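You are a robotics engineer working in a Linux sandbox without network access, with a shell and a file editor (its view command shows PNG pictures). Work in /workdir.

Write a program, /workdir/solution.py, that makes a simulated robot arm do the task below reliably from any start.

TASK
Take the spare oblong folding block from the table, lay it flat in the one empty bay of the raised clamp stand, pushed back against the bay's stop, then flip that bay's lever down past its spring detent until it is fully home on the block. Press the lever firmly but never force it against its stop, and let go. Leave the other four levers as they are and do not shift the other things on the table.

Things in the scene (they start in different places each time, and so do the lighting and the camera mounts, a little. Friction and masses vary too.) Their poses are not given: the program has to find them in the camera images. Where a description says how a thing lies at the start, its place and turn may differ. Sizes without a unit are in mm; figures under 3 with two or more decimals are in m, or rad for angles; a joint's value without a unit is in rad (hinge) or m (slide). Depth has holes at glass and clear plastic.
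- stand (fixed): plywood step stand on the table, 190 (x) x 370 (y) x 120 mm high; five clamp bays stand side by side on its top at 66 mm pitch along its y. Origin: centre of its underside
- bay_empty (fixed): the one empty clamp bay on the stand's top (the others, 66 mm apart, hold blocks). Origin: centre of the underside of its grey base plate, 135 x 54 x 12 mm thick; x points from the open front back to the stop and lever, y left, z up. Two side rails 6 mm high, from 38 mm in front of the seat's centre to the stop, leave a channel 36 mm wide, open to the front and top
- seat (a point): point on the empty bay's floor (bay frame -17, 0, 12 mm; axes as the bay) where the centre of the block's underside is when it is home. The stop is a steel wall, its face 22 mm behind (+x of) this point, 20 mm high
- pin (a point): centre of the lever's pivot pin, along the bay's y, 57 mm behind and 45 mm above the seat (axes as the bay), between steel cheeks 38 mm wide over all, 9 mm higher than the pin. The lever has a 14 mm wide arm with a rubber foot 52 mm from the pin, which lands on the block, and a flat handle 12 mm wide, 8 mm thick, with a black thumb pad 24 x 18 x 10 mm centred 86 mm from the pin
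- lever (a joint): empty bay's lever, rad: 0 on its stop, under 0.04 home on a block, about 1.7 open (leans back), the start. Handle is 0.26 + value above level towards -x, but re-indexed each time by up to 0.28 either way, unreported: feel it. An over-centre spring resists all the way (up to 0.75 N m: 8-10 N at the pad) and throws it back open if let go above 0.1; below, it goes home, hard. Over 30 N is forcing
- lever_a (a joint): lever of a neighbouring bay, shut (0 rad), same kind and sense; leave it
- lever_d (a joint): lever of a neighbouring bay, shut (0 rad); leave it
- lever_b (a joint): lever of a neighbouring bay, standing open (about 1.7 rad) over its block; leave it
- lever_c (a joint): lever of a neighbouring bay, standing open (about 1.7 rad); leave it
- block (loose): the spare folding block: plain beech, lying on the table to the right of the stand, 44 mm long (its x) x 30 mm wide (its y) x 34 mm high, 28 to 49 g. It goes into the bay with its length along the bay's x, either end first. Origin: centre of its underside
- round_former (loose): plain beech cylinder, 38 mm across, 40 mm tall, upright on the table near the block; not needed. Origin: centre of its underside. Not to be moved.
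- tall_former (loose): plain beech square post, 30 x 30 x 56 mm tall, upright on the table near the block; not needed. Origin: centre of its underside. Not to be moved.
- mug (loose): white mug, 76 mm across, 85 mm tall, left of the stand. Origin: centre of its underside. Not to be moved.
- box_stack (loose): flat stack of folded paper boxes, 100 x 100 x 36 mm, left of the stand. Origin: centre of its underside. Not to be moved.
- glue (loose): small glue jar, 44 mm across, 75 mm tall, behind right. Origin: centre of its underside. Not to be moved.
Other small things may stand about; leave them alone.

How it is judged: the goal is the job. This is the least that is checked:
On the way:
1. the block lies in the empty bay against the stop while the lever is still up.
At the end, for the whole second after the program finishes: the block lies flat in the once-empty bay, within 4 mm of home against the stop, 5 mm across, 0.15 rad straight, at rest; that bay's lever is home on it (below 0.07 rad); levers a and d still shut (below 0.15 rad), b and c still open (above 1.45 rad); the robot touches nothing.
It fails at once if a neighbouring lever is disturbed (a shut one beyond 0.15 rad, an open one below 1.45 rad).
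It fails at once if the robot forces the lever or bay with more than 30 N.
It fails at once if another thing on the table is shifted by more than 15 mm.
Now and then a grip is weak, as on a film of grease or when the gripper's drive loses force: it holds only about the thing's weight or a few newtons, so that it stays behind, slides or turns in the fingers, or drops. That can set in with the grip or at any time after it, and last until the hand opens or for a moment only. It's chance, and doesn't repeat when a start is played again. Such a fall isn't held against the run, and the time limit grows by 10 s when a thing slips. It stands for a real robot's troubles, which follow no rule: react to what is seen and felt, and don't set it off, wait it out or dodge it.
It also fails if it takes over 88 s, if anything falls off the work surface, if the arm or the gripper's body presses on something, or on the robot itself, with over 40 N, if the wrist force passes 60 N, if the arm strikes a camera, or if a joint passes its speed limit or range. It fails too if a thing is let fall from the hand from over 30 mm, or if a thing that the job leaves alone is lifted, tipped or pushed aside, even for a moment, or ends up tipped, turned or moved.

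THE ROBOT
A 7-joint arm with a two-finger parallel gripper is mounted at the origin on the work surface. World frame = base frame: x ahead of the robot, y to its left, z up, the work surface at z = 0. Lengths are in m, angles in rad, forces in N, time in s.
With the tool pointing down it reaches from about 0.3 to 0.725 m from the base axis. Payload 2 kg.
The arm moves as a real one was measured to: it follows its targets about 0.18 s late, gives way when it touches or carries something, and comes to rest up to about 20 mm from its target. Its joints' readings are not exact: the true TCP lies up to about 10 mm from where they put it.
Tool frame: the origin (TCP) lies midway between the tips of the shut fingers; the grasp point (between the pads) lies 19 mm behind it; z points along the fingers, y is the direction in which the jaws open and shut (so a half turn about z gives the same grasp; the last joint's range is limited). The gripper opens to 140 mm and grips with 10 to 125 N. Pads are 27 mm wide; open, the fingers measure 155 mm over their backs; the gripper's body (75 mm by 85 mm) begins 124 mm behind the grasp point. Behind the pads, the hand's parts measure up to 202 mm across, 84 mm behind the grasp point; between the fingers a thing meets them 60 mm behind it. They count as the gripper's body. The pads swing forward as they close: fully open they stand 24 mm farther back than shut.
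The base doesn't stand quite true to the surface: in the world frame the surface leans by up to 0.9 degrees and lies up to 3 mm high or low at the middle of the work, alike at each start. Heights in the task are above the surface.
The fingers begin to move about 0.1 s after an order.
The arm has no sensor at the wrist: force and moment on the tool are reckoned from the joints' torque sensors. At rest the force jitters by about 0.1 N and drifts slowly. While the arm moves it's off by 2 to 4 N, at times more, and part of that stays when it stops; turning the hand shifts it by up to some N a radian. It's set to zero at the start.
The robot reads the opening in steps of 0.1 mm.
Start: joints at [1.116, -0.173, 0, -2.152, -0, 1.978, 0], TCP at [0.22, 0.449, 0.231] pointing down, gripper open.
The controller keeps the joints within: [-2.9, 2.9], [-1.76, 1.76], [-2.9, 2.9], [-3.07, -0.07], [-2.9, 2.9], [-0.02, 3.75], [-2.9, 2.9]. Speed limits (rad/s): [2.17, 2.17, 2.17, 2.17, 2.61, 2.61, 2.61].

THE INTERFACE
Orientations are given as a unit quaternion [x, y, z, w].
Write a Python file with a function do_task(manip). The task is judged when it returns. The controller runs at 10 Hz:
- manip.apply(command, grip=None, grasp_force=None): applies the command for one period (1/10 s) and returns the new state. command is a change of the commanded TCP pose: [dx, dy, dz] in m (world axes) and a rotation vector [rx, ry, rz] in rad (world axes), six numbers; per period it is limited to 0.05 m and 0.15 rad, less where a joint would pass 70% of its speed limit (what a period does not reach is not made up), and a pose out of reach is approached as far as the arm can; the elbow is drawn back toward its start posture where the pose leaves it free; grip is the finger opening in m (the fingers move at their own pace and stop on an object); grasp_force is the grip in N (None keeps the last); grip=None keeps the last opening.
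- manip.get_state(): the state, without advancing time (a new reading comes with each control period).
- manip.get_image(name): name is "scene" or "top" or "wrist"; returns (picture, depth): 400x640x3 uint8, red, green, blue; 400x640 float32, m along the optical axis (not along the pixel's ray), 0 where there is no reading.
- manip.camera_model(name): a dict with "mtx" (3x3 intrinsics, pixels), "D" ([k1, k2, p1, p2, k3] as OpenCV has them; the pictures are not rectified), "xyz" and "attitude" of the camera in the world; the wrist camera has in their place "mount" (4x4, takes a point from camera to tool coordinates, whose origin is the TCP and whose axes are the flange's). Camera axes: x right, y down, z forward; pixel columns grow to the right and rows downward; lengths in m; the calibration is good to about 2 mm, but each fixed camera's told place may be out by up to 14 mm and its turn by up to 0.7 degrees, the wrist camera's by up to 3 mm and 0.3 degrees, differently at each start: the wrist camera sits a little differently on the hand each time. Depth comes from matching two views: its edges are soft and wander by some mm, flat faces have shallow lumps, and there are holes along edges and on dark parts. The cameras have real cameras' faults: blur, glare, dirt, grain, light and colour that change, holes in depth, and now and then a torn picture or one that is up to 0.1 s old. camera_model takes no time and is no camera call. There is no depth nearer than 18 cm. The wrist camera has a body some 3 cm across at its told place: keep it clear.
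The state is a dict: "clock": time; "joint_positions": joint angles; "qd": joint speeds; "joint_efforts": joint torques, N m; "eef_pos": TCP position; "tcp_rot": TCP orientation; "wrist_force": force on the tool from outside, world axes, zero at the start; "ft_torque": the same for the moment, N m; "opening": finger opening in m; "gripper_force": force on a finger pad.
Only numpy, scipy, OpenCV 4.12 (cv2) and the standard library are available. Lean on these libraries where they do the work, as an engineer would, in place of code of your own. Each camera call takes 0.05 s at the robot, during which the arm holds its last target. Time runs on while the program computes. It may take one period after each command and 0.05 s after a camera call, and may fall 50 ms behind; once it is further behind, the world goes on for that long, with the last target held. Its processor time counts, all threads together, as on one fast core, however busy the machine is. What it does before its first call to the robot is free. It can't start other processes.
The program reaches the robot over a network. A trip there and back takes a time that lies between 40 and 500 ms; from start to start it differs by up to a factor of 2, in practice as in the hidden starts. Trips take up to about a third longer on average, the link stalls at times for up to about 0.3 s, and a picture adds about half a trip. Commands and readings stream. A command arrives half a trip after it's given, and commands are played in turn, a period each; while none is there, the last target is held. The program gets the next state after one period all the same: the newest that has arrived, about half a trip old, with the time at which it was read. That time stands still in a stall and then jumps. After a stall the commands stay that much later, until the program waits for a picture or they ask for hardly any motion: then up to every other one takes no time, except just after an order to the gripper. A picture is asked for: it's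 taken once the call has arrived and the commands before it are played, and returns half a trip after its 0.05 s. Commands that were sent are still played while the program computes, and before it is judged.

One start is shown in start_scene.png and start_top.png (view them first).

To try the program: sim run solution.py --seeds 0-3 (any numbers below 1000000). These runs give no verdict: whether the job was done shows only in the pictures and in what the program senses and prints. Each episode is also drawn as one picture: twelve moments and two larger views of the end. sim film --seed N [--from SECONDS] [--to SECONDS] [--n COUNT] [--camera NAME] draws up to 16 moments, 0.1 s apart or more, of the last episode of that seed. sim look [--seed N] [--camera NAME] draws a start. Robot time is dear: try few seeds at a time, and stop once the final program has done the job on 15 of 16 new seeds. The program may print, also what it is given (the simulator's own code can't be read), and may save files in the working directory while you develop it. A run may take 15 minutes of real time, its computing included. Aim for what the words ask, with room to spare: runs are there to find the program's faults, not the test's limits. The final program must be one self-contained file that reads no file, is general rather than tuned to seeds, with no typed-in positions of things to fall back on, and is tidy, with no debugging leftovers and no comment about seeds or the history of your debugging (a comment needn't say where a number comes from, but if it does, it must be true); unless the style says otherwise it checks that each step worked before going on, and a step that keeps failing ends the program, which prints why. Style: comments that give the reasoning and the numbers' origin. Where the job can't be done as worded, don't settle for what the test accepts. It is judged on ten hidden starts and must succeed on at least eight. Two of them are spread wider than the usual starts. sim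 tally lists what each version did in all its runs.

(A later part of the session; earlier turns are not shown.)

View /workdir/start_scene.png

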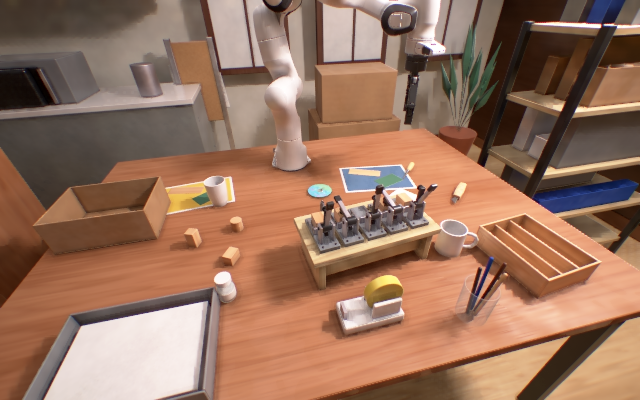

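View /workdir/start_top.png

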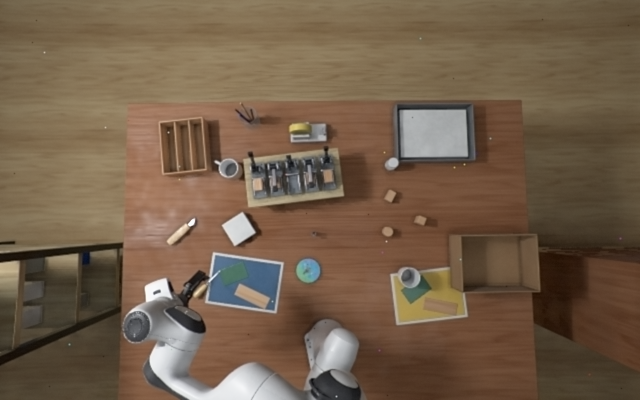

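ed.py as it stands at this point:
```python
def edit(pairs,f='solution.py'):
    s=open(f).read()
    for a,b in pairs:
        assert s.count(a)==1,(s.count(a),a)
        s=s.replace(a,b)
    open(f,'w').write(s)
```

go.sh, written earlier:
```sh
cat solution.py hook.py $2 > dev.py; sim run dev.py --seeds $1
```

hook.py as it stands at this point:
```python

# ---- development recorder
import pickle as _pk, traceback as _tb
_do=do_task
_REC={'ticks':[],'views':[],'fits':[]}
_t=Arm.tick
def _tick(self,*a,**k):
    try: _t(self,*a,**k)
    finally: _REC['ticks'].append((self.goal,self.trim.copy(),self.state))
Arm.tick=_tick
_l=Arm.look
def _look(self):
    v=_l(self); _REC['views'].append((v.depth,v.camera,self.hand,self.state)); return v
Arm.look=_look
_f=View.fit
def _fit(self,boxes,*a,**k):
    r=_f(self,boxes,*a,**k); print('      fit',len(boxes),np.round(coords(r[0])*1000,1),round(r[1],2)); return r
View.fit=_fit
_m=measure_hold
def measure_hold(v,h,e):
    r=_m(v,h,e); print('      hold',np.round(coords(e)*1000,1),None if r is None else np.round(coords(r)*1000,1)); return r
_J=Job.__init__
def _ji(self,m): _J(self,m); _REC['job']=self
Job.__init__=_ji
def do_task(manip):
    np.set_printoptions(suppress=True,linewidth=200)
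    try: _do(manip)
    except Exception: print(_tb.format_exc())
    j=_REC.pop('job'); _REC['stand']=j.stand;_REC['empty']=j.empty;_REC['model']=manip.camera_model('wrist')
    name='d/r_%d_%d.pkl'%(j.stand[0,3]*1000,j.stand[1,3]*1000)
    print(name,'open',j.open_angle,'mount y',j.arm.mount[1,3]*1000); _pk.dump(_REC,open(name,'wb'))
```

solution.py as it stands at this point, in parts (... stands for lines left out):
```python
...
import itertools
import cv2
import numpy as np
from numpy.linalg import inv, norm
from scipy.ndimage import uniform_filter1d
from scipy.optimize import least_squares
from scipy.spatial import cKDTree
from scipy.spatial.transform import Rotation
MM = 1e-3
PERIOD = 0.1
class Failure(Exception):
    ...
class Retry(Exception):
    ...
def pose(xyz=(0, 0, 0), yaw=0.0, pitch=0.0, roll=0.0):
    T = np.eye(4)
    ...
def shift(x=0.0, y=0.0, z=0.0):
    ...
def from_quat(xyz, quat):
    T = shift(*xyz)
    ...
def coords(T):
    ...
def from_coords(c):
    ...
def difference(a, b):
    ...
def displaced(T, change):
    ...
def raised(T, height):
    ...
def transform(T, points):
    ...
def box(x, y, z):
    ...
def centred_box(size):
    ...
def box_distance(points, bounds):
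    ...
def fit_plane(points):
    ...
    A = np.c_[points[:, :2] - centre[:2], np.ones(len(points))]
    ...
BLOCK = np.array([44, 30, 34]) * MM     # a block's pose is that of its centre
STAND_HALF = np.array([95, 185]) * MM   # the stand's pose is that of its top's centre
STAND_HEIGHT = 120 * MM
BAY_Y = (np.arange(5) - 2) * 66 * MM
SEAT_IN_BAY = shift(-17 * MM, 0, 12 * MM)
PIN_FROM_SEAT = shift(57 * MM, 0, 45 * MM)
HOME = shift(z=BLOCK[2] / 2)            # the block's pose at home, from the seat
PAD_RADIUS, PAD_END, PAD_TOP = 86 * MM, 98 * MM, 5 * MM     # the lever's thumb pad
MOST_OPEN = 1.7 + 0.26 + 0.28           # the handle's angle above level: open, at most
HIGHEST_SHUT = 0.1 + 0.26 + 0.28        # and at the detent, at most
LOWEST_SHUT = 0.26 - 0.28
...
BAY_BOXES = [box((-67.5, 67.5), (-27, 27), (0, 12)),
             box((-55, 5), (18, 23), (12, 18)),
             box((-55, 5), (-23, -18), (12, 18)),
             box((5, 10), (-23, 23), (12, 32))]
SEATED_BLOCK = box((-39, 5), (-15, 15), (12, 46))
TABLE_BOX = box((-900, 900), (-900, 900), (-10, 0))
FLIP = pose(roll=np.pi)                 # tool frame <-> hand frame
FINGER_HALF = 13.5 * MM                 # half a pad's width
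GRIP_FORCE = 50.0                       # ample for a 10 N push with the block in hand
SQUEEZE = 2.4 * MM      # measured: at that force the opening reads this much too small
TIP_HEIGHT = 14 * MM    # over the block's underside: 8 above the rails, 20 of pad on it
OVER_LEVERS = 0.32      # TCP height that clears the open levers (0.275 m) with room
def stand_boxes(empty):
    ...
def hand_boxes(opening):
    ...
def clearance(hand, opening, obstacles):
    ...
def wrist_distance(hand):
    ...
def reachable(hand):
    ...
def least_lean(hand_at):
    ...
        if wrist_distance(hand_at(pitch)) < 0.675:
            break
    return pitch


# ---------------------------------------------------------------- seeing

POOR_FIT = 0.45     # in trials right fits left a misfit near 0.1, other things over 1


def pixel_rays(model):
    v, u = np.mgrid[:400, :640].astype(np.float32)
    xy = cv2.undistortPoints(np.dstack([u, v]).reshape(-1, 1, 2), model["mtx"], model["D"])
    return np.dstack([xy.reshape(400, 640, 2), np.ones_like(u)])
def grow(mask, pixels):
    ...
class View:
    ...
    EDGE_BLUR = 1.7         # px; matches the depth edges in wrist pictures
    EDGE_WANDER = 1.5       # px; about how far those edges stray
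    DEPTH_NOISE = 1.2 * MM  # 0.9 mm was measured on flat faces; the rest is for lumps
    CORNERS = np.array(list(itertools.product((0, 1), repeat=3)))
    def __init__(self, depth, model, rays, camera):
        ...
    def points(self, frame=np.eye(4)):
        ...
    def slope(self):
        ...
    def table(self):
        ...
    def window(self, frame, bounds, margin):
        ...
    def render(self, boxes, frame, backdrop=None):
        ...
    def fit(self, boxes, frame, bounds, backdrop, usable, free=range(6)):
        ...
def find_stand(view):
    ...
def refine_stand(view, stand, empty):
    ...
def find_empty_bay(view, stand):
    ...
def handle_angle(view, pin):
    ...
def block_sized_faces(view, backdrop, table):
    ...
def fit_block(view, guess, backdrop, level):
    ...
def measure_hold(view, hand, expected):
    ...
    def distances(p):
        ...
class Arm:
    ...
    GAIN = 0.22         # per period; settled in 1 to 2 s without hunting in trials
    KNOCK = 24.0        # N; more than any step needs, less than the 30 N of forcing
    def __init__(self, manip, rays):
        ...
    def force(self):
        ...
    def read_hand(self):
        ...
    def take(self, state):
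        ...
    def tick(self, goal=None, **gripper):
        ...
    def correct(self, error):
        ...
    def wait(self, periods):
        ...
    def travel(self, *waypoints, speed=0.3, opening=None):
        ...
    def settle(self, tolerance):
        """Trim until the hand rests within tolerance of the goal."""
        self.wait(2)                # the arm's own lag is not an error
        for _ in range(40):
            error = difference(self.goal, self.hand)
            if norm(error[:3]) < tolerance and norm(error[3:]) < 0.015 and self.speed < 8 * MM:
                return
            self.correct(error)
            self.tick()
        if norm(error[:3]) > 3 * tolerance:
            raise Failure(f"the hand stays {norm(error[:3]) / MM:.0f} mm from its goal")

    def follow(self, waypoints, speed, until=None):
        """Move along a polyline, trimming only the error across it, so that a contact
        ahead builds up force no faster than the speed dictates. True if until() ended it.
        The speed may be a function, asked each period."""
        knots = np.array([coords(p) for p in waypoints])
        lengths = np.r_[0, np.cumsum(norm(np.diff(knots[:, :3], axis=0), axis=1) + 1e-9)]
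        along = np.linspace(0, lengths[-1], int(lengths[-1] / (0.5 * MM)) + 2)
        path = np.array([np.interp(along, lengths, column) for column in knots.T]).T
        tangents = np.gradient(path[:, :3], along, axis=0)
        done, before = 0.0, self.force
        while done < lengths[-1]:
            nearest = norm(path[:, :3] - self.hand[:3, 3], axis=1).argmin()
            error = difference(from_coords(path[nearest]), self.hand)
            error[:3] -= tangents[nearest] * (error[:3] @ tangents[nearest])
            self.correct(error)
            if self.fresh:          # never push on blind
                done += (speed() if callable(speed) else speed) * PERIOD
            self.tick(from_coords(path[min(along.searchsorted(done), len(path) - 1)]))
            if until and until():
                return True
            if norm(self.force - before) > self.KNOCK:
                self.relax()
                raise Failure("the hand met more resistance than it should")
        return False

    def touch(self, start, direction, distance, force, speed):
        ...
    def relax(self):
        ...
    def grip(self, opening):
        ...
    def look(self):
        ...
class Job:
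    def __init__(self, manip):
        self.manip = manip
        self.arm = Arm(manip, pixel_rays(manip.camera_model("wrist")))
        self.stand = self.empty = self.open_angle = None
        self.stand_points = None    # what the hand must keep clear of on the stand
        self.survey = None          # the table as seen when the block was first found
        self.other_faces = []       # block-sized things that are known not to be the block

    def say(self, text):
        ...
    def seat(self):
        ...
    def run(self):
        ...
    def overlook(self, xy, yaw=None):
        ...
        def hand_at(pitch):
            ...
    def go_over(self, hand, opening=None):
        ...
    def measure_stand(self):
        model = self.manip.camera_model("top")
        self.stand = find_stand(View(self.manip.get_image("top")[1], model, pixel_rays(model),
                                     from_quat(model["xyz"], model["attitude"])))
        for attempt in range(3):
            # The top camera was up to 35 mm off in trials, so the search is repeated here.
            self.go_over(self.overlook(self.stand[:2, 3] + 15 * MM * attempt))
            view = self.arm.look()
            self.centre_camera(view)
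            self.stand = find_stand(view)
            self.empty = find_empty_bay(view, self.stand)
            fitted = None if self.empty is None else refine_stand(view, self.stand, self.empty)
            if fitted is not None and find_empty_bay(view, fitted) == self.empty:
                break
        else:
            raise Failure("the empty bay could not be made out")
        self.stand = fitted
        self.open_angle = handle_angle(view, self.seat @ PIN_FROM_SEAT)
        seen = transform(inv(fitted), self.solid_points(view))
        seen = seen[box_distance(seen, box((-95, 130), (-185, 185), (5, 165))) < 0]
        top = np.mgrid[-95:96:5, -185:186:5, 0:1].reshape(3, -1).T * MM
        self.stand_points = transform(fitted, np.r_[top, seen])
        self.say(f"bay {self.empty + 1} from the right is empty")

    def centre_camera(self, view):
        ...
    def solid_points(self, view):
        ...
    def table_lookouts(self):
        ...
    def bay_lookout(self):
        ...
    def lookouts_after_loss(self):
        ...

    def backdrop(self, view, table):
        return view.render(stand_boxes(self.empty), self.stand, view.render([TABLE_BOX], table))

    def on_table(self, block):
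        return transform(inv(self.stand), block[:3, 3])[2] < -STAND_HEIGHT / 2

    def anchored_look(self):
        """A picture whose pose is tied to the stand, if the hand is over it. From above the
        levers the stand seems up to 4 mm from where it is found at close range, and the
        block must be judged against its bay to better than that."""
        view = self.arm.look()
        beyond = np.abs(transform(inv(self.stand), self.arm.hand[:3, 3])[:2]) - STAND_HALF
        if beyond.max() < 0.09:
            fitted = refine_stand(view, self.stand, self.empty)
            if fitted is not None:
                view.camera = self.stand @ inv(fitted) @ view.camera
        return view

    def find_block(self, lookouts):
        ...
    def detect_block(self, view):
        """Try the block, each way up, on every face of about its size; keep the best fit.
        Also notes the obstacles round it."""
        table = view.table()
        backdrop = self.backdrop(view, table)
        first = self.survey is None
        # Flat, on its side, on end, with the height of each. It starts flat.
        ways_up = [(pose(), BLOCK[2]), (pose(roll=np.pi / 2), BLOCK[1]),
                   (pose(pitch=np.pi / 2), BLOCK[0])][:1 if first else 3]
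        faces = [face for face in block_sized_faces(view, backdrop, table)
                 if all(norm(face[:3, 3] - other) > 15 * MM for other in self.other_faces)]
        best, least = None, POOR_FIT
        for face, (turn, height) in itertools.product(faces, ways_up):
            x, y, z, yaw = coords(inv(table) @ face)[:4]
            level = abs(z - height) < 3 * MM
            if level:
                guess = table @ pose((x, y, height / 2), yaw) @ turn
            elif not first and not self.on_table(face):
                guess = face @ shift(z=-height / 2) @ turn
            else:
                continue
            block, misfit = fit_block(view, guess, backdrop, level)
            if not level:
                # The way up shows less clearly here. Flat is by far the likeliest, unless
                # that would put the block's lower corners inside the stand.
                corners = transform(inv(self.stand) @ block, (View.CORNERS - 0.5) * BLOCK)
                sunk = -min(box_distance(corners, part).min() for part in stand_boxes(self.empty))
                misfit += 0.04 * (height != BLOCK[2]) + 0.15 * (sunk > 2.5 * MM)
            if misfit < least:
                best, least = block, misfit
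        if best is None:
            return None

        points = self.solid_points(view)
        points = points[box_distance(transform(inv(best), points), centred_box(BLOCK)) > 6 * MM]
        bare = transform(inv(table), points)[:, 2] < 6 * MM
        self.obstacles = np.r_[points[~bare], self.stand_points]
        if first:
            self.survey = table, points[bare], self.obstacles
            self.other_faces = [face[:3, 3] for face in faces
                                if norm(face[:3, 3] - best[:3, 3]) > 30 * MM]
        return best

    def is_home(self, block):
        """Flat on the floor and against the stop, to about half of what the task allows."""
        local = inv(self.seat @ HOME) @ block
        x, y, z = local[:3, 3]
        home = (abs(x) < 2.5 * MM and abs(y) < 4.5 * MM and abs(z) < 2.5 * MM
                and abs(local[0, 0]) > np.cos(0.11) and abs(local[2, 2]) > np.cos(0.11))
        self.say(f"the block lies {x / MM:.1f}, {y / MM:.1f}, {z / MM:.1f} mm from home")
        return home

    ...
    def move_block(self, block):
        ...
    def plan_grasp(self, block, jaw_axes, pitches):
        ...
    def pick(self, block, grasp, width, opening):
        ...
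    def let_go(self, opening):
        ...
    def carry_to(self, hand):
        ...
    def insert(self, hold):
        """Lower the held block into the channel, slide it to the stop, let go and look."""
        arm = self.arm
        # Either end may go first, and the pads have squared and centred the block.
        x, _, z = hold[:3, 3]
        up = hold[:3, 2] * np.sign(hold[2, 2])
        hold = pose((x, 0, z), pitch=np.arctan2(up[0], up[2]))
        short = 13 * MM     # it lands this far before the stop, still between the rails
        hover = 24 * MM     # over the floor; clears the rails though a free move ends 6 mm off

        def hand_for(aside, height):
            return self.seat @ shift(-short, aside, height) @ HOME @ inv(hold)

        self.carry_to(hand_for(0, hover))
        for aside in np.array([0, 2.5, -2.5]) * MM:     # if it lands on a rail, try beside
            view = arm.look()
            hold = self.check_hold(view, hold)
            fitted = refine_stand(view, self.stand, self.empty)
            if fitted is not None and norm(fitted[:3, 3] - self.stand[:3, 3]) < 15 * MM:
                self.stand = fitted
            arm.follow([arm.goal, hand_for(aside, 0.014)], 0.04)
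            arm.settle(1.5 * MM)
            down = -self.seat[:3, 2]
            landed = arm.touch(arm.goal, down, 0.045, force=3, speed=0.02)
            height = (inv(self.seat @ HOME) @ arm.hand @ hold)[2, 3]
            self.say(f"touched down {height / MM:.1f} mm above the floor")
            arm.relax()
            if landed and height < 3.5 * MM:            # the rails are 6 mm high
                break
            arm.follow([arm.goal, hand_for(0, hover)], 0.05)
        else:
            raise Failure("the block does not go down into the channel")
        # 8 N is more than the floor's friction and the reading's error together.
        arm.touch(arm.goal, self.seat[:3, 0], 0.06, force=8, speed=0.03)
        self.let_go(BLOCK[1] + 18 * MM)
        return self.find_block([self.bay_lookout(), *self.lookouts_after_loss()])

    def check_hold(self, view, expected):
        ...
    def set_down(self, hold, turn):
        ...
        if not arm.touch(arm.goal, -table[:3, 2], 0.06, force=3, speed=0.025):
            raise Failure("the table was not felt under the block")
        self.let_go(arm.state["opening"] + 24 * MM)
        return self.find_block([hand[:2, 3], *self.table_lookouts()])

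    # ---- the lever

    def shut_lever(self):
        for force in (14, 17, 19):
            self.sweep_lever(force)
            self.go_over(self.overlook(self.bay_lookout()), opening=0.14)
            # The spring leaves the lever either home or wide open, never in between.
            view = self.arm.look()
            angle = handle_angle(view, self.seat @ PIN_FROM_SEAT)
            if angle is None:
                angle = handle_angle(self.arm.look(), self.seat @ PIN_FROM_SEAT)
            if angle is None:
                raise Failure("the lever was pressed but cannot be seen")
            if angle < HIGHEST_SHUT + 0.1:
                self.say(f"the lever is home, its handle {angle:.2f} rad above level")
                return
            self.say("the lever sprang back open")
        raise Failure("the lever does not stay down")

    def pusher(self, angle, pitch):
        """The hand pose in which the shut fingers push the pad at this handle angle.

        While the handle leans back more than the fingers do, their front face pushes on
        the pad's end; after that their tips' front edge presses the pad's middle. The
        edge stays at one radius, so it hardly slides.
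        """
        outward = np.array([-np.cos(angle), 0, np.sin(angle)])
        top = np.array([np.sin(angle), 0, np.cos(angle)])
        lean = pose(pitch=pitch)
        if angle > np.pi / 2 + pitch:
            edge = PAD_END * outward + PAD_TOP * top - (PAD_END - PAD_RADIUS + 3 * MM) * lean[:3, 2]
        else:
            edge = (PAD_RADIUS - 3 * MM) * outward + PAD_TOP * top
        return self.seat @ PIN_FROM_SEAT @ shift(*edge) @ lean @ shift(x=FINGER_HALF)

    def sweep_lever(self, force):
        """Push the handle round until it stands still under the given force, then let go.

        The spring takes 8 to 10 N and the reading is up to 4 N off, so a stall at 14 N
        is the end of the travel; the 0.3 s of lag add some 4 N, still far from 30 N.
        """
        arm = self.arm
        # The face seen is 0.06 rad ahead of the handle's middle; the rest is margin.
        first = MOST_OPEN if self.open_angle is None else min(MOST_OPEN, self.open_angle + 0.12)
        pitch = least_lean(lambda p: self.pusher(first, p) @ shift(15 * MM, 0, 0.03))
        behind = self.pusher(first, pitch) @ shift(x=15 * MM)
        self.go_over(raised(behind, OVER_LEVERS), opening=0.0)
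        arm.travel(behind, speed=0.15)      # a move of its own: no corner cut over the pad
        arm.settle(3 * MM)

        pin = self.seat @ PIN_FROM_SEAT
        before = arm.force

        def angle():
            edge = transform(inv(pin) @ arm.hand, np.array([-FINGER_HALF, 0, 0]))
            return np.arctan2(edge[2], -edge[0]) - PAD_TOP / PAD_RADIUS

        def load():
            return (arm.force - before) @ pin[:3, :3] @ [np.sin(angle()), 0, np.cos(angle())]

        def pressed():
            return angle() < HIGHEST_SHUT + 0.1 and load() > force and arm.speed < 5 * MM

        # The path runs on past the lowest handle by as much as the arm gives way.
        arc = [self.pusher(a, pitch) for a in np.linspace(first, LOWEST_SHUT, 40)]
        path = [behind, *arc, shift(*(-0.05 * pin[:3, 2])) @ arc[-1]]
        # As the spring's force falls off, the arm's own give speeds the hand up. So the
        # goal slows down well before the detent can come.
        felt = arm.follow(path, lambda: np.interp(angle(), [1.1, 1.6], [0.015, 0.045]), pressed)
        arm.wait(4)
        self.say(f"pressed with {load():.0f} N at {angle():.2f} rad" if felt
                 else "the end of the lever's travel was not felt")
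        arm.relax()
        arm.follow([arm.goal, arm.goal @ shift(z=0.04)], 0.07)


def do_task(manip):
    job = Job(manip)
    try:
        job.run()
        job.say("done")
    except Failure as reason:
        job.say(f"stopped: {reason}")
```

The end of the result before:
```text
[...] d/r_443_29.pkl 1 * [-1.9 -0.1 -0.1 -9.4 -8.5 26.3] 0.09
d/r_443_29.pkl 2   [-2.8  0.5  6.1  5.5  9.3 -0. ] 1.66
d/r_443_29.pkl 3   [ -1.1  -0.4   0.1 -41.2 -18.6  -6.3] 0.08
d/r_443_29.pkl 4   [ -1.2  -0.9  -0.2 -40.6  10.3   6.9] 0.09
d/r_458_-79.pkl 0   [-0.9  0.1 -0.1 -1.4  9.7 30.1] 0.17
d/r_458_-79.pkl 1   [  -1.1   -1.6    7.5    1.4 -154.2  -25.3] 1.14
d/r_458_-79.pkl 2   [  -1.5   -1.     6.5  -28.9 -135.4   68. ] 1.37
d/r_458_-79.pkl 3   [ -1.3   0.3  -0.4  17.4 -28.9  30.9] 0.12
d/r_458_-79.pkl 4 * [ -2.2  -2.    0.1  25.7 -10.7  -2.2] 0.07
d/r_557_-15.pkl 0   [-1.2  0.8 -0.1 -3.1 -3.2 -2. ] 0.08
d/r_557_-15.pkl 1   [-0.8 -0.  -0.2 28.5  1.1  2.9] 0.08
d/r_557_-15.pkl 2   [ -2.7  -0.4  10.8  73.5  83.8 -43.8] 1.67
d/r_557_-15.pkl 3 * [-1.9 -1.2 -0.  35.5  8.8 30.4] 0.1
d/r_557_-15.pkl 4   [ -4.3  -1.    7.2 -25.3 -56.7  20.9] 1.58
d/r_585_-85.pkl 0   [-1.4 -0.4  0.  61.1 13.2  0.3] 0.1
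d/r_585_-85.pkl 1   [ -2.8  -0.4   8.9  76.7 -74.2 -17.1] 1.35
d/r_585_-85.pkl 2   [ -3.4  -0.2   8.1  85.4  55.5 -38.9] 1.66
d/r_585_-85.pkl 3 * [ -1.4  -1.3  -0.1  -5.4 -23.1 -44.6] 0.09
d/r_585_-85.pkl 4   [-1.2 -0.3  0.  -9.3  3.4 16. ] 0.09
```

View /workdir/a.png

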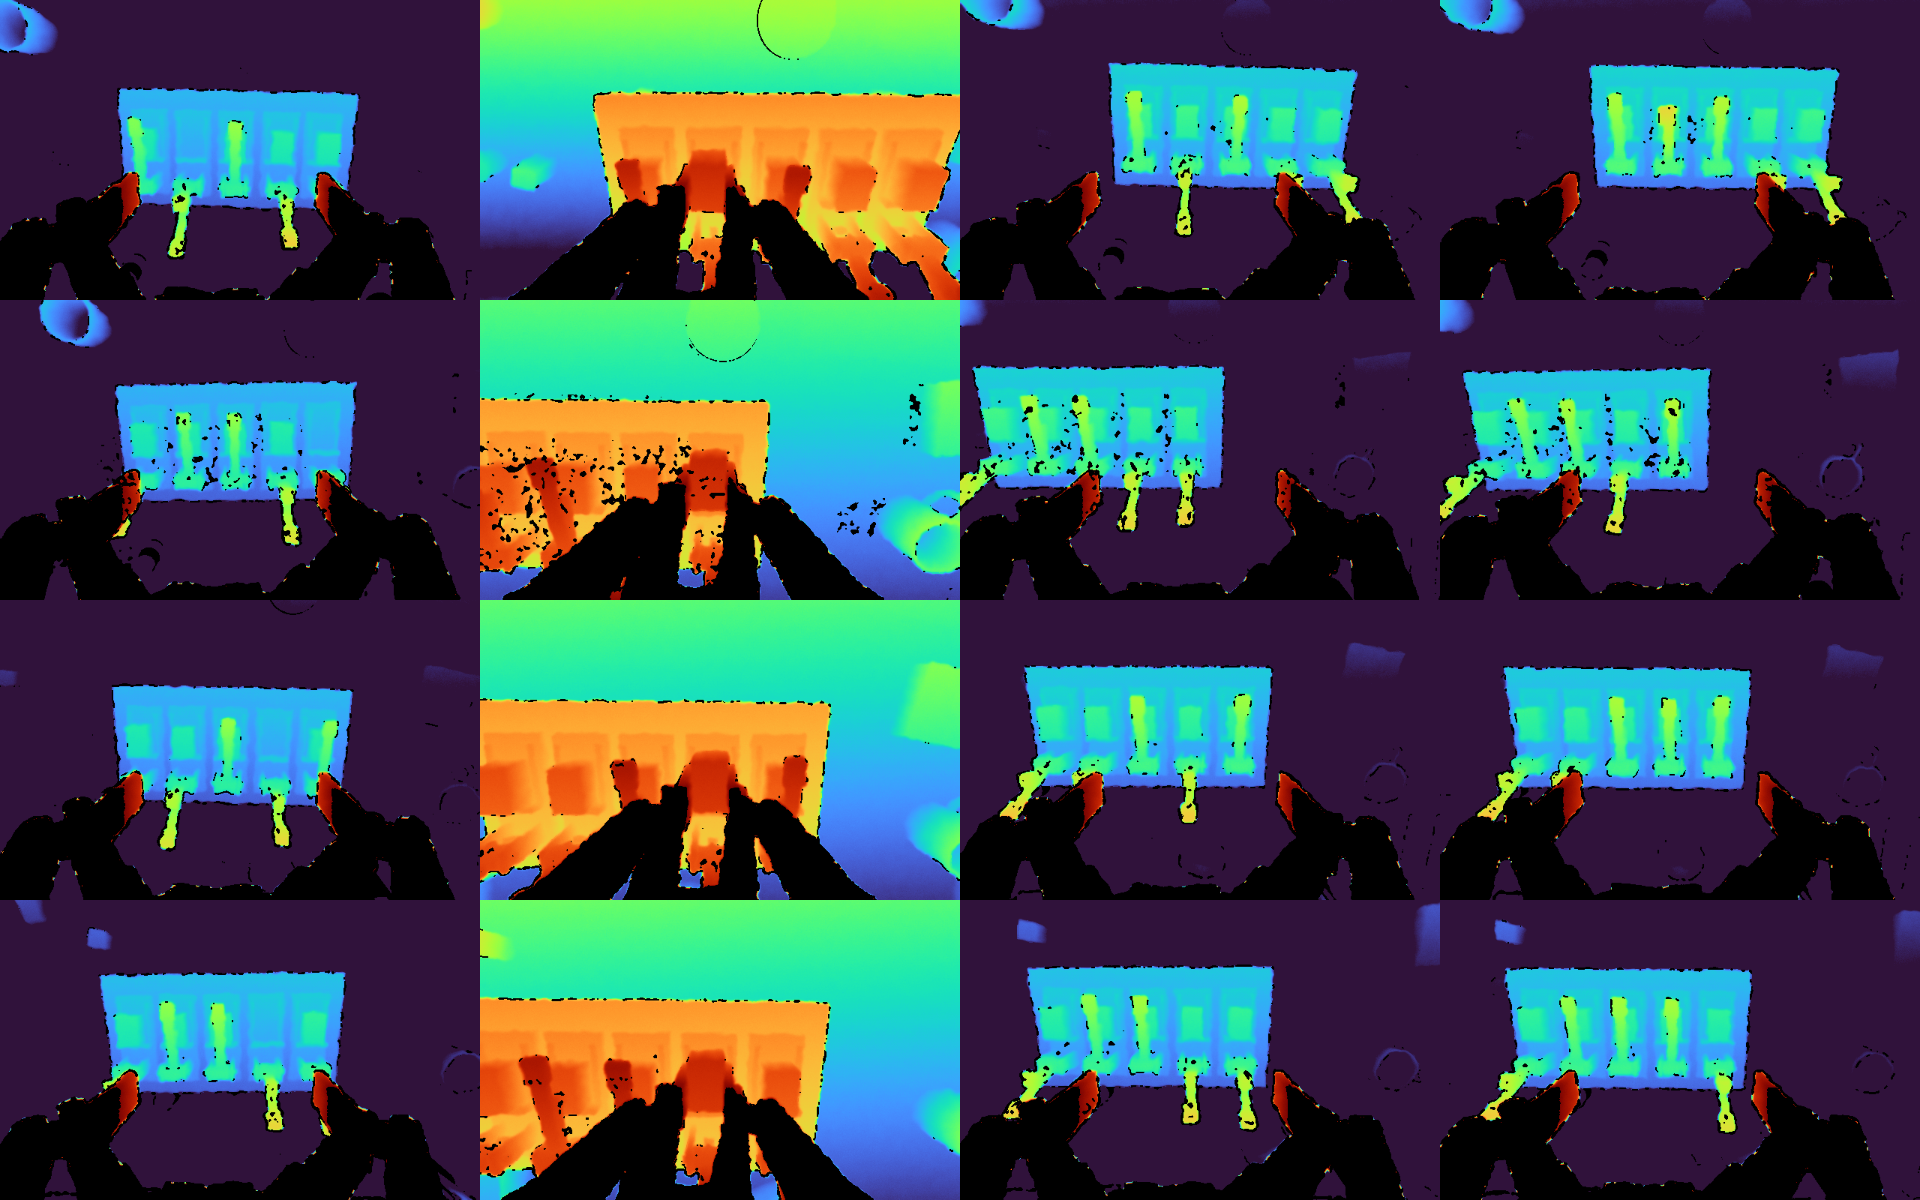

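```bash
cd /workdir; python3 - <<'E'
from ed import edit
edit([
("""    def follow(self, waypoints, speed, until=None):""","""    def follow(self, waypoints, speed, until=None, slack=0.0):"""),
("""        The speed may be a function, asked each period.\"\"\"""","""        The speed may be a function, asked each period. Errors up to slack are let be.\"\"\""""),
("""            self.correct(error)
            if self.fresh:          # never""","""            error[:3] *= 1 - slack / max(norm(error[:3]), slack, 1e-9)
            if self.speed > 3 * MM:     # against a stuck contact a trim only adds force
                self.correct(error)
            if self.fresh:          # never"""),
("""        self.open_angle = handle_angle(view, self.seat @ PIN_FROM_SEAT)
""",""),
("self.stand = self.empty = self.open_angle = None\n","self.stand = self.empty = None\n        self.view = None            # the picture in which the block was last found\n        self.obstacles = None       # what stood round the block in it\n"),
("""        points = self.solid_points(view)
        points = points[box""","""        self.view = view
        points = self.solid_points(view)
        points = points[box"""),
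("POOR_FIT = 0.45     # in trials right fits left a misfit near 0.1, other things over 1",
 "POOR_FIT = 0.3      # in trials right fits left a misfit near 0.1, other things 0.38 or more"),
("""            elif not first and not self.on_table(face):""","""            elif not first and not self.on_table(face) and self.off_stand(face) < 10 * MM:"""),
("""        beyond = np.abs(transform(inv(self.stand), self.arm.hand[:3, 3])[:2]) - STAND_HALF
        if beyond.max() < 0.09:""","""        if self.off_stand(self.arm.hand) < 0.09:"""),
("""    def anchored_look(self):""","""    def off_stand(self, frame):
        \"\"\"How far outside the stand's outline a frame's origin lies.\"\"\"
        return (np.abs(transform(inv(self.stand), frame[:3, 3])[:2]) - STAND_HALF).max()

    def anchored_look(self):"""),
("""                 if all(norm(face[:3, 3] - other) > 15 * MM for other in self.other_faces)]""",
"""                 if norm(face[:2, 3]) < 0.76    # farther out it could not be gripped anyway
                 and all(norm(face[:3, 3] - other) > 15 * MM for other in self.other_faces)]"""),
("""        \"\"\"Flat on the floor and against the stop, to about half of what the task allows.\"\"\"
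        local = inv(self.seat @ HOME) @ block
        x, y, z = local[:3, 3]
        home = (abs(x) < 2.5 * MM""","""        \"\"\"Flat on the floor and against the stop, to well within what the task allows.\"\"\"
        local = inv(self.seat @ HOME) @ block
        # Measured the same way, the other bays' blocks seem 1.1 mm short of their stops.
        x, y, z = local[:3, 3] + [1.1 * MM, 0, 0]
        home = (abs(x) < 2 * MM"""),
("""        self.say(f"the block lies {x / MM:.1f}, {y / MM:.1f}, {z / MM:.1f} mm from home")""",
"""        self.say(f"the block lies ({x / MM:.1f}, {y / MM:.1f}, {z / MM:.1f}) mm from home")"""),
("""        # 8 N is more than the floor's friction and the reading's error together.
        arm.touch(arm.goal, self.seat[:3, 0], 0.06, force=8, speed=0.03)""","""        # 7 N is more than the floor's friction and the reading's error together.
        arm.touch(arm.goal, self.seat[:3, 0], 0.06, force=7, speed=0.025)"""),
])
s=open('solution.py').read()
a=s.index("    def shut_lever(self):");b=s.index("    def pusher(")
s=s[:a]+'''    def shut_lever(self):
        """Sweep the lever down and look. Its spring leaves it either home or wide open,
        never in between; if it is open, try again a little more firmly."""
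        angle = handle_angle(self.view, self.seat @ PIN_FROM_SEAT)
        for force in (14, 16, 18):
            self.sweep_lever(angle, force)
            self.go_over(self.overlook(self.bay_lookout()), opening=0.14)
            for _ in range(3):
                angle = handle_angle(self.anchored_look(), self.seat @ PIN_FROM_SEAT)
                if angle is not None:
                    break
            else:
                raise Failure("the lever was pressed but cannot be seen")
            if angle < HIGHEST_SHUT + 0.1:
                self.say(f"the lever is home, its handle {angle:.2f} rad above level")
                return
            self.say("the lever sprang back open")
        raise Failure("the lever does not stay down")

'''+s[b:]
a=s.index("    def sweep_lever(");b=s.index("def do_task(")
s=s[:a]+'''    def sweep_lever(self, seen, force):
        """Push the handle round until it stands still under the given force, then let go.

        The spring takes 8 to 10 N and the reading is up to 4 N off, so a stall at 14 N is
        the end of the travel; the arm's lag adds a few N, still far from 30 N. The angle
        at which the open pad was seen, if it was, only narrows down where to feel for it.
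        """
        arm = self.arm
        first, near_end = MOST_OPEN, HIGHEST_SHUT + 0.1
        if seen is not None and seen > 1.5:
            first = min(first, seen + 0.12)     # the pad's front is seen, 0.06 rad ahead
            near_end = seen - 1.7 + 0.25
        pitch = least_lean(lambda p: self.pusher(first, p) @ shift(15 * MM, 0, 0.06))
        behind = self.pusher(first, pitch) @ shift(x=15 * MM)
        self.go_over(raised(behind, OVER_LEVERS), opening=0.0)
        arm.travel(behind, speed=0.15)      # a move of its own: no corner cut over the pad
        arm.settle(4 * MM)

        pin = self.seat @ PIN_FROM_SEAT
        before = arm.force

        def angle():
            edge = transform(inv(pin) @ arm.hand, np.array([-FINGER_HALF, 0, 0]))
            return np.arctan2(edge[2], -edge[0]) - PAD_TOP / PAD_RADIUS

        def load():
            """The force square to the handle. The whole force counts as well, less an
            allowance for friction along the handle, so that it too stays bounded."""
            force_now = (arm.force - before) @ pin[:3, :3]
            return max(force_now @ [np.sin(angle()), 0, np.cos(angle())], norm(force_now) - 4)

        def speed():
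            """As the spring's force falls off, the arm's give speeds the hand up, so the
            goal slows well before the end; and once more while the last force builds."""
            if angle() < near_end and load() > force - 4:
                return 0.009
            return np.interp(angle() - near_end, [0.4, 0.9], [0.018, 0.045])

        def pressed():
            return angle() < near_end and load() > force and arm.speed < 4 * MM

        # The path runs on past the lowest handle by as much as the arm gives way. The pad
        # is 24 mm long, so 3 mm off the path is no matter.
        arc = [self.pusher(a, pitch) for a in np.linspace(first, LOWEST_SHUT, 40)]
        path = [behind, *arc, shift(*(-0.05 * pin[:3, 2])) @ arc[-1]]
        felt = arm.follow(path, speed, pressed, slack=3 * MM)
        arm.wait(3)
        self.say(f"pressed with {load():.0f} N at {angle():.2f} rad" if felt
                 else "the end of the lever's travel was not felt")
        arm.relax()
        arm.follow([arm.goal, shift(z=0.04) @ arm.goal], 0.07)


'''+s[b:]
open('solution.py','w').write(s)
E
sed -i "s/'open',j.open_angle,//; s/^def _fit(self,boxes,\*a,\*\*k):/def _fit(self,boxes,*a,**k):/; s/r=_f(self,boxes,\*a,\*\*k); print(/r=_f(self,boxes,*a,**k); (r[1]<.6 or len(boxes)>1) and print(/" hook.py
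cat > drop.py <<'E'
# forced drop, to exercise the recovery
_t2=Arm.tick; _D={'n':0,'done':False}
def _tick2(self,*a,**k):
    if self.held_width and not _D['done']:
        _D['n']+=1
        j=_REC['job']; loc=transform(inv(j.stand),self.hand[:3,3])
        if DROP(_D['n'],loc,j):
            _D['done']=True; print('   FORCED DROP at',loc*1000,self.state['clock'])
            for i in range(3): _t2(self,*a,grip=0.036)
            k['grip']=0.
    _t2(self,*a,**k)
Arm.tick=_tick2
E
(echo "DROP=lambda n,loc,j: loc[0]<-.14 and loc[1]>-.15"; cat drop.py) > dropA.py
bash go.sh 16,12,13 dropA.py
```

```text
seed 16: ran (50.24 s, 1.22 s of it while the program computed)
  peaks (forces smoothed over 0.04 s; joint_speed as a share of its limit): {'wrist_N': 17.03, 'joint_speed': 0.43}
  printed:
          fit 25 [446.   24.9 127.  -37.7 -12.4   1.3] 0.11
      3.6 s  bay 2 from the right is empty
          fit 1 [ 476.6 -221.7   20.  1069.5    0.9    0.6] 0.09
          fit 1 [ 476.6 -215.4   19.5 1067.4    0.9    0.5] 0.07
     14.0 s  a bad grip: 29.8 mm wide with 4 N
          fit 25 [444.   24.1 123.5 -37.4  -5.5  -1.4] 0.12
          fit 1 [ 479.3 -220.6   24.4 1079.9   -5.4   -6.1] 0.07
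     17.2 s  the block lies (59.4, -178.2, -131.7) mm from home
          fit 1 [ 477.2 -214.9   19.5 1071.2   -5.4   -6.1] 0.07
     24.0 s  the block is in the hand
          hold [  0.4   0.    1.5   0.  150.9   0. ] [  1.9   0.    1.2   0.  148.6   0. ]
          fit 25 [444.   29.8 126.4 -28.3  -8.6   6.2] 0.12
     30.5 s  touched down -0.3 mm above the floor
          fit 25 [444.9  25.  126.2 -34.8  -9.4   0.9] 0.11
          fit 1 [ 423.   -37.   154.7 3108.6   12.9  -12.2] 0.08
          fit 1 [ 423.1  -37.5  156.4 3111.6   13.1 1572.8] 0.16
          fit 1 [  419.6   -36.7   149.9   713.5  1521.3 -2403.6] 0.19
     35.6 s  the block lies (-0.8, -1.2, -0.1) mm from home
     46.2 s  pressed with 15 N at 0.48 rad
          fit 25 [445.3  24.9 126.3 -32.6  -9.    0.4] 0.11
     48.8 s  the lever is home, its handle 0.57 rad above level
     48.8 s  done
    d/r_444_29.pkl mount y 9.85099781851623
seed 12: ran (83.24 s, 1.57 s of it while the program computed)
  peaks (forces smoothed over 0.04 s; joint_speed as a share of its limit): {'wrist_N': 12.5, 'joint_speed': 0.52}
  printed:
          fit 25 [ 584.4  -30.2  124.2 -116.7  -11.7   -3.5] 0.1
      4.2 s  bay 3 from the right is empty
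          fit 1 [ 382.7 -363.5   15.3 2224.9    1.4    5.4] 0.07
          fit 1 [ 386.7 -359.2   15.5 2218.2    1.4    5.4] 0.07
     13.6 s  the block is in the hand
       FORCED DROP at [-154.79848496 -130.92985166   56.21509783] 16.1583
     16.9 s  the block slipped out of the fingers
          fit 25 [ 584.4  -31.6  123.5 -116.6   -7.7   -2.1] 0.12
          fit 1 [ 465.4   51.1   17.2 2393.1    8.2 1568.8] 0.1
     18.9 s  the block lies (-110.8, 67.3, -134.3) mm from home
     18.9 s  moving the block to a free place first
          fit 1 [ 466.5   61.3   20.1 2393.7    8.2 1568.8] 0.06
     26.1 s  the block is in the hand
          fit 1 [ 398.1   59.9   18.4 1504.7   -0.2 1562.5] 0.11
     35.5 s  the block lies (-178.6, 68.2, -132.3) mm from home
     35.5 s  moving the block to a free place first
          fit 1 [ 397.9   66.9   19.3 1470.7   -0.5 1562.5] 0.07
     41.0 s  the block is in the hand
          fit 1 [ 399.8   58.5   18.7 1463.4   -0.3 1563.1] 0.09
     47.9 s  the block lies (-176.8, 67.0, -132.0) mm from home
     47.9 s  moving the block to a free place first
          fit 1 [ 398.8   65.5   19.3 1450.2   -0.4 1563.1] 0.07
     53.3 s  the block is in the hand
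          fit 1 [ 400.1   57.5   18.7 1496.4   -0.2 1563.3] 0.08
     60.2 s  the block lies (-176.4, 66.0, -132.1) mm from home
     60.2 s  moving the block to a free place first
          fit 1 [ 399.4   64.5   19.3 1500.6   -0.2 1563.3] 0.07
     65.8 s  the block is in the hand
          fit 1 [ 401.6   57.5   18.6 1433.1   -0.7 1563.3] 0.09
     73.0 s  the block lies (-174.9, 66.2, -132.1) mm from home
     73.0 s  moving the block to a free place first
          fit 1 [ 400.6   64.2   19.3 1483.    -0.3 1563.3] 0.07
     79.4 s  a bad grip: 43.3 mm wide with 13 N
          fit 25 [ 585.5  -31.1  126.3 -113.4  -14.8   -1. ] 0.11
          fit 1 [ 400.7   56.9   17.1 1477.6    2.3 1566.4] 0.09
     81.8 s  the block lies (-175.8, 65.5, -133.6) mm from home
     81.8 s  stopped: the block could not be seated in six tries
    d/r_584_-30.pkl mount y 9.890073866936346
seed 13: ran (38.11 s, 0.98 s of it while the program computed)
  peaks (forces smoothed over 0.04 s; joint_speed as a share of its limit): {'wrist_N': 6.2, 'joint_speed': 0.41}
  printed:
          fit 25 [557.8 181.9 129.7 -88.8 -13.5   3.8] 0.11
      3.8 s  bay 1 from the right is empty
          fit 1 [ 430.4 -290.7   21.3 1793.2    1.3    1.1] 0.08
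          fit 1 [ 433.9 -284.2   18.2 1816.3    1.2    1.2] 0.07
     13.7 s  the block is in the hand
       FORCED DROP at [-148.93214892 -145.4839886    60.72630351] 17.05
     17.6 s  the block slipped out of the fingers
          fit 25 [557.1 179.9 127.7 -87.9  -9.3   2.5] 0.11
          fit 1 [ 304.6   95.1   29.3  355.1 1560.8 -319.8] 0.37
          fit 25 [558.  181.1 129.3 -91.  -10.9   2.8] 0.11
          fit 25 [557.4 180.9 130.3 -86.5 -11.3   7.7] 0.11
          fit 1 [ 305.6   97.5   29.1  290.6 1560.5 -300.1] 0.31
          fit 1 [ 298.8   87.4   26.6 1461.1 1568.7  801.7] 0.53
          fit 1 [  305.1    90.7    26.1 -1761.7  1570.6 -2311.5] 0.5
     36.8 s  stopped: the block is nowhere to be seen
    d/r_557_181.pkl mount y 7.626333017563163
seed 12 drawn, picture: /workdir/pics/film_18_12.png
seed 13 drawn, picture: /workdir/pics/film_18_13.png
seed 16 drawn, picture: /workdir/pics/film_18_16.png
3 run
```

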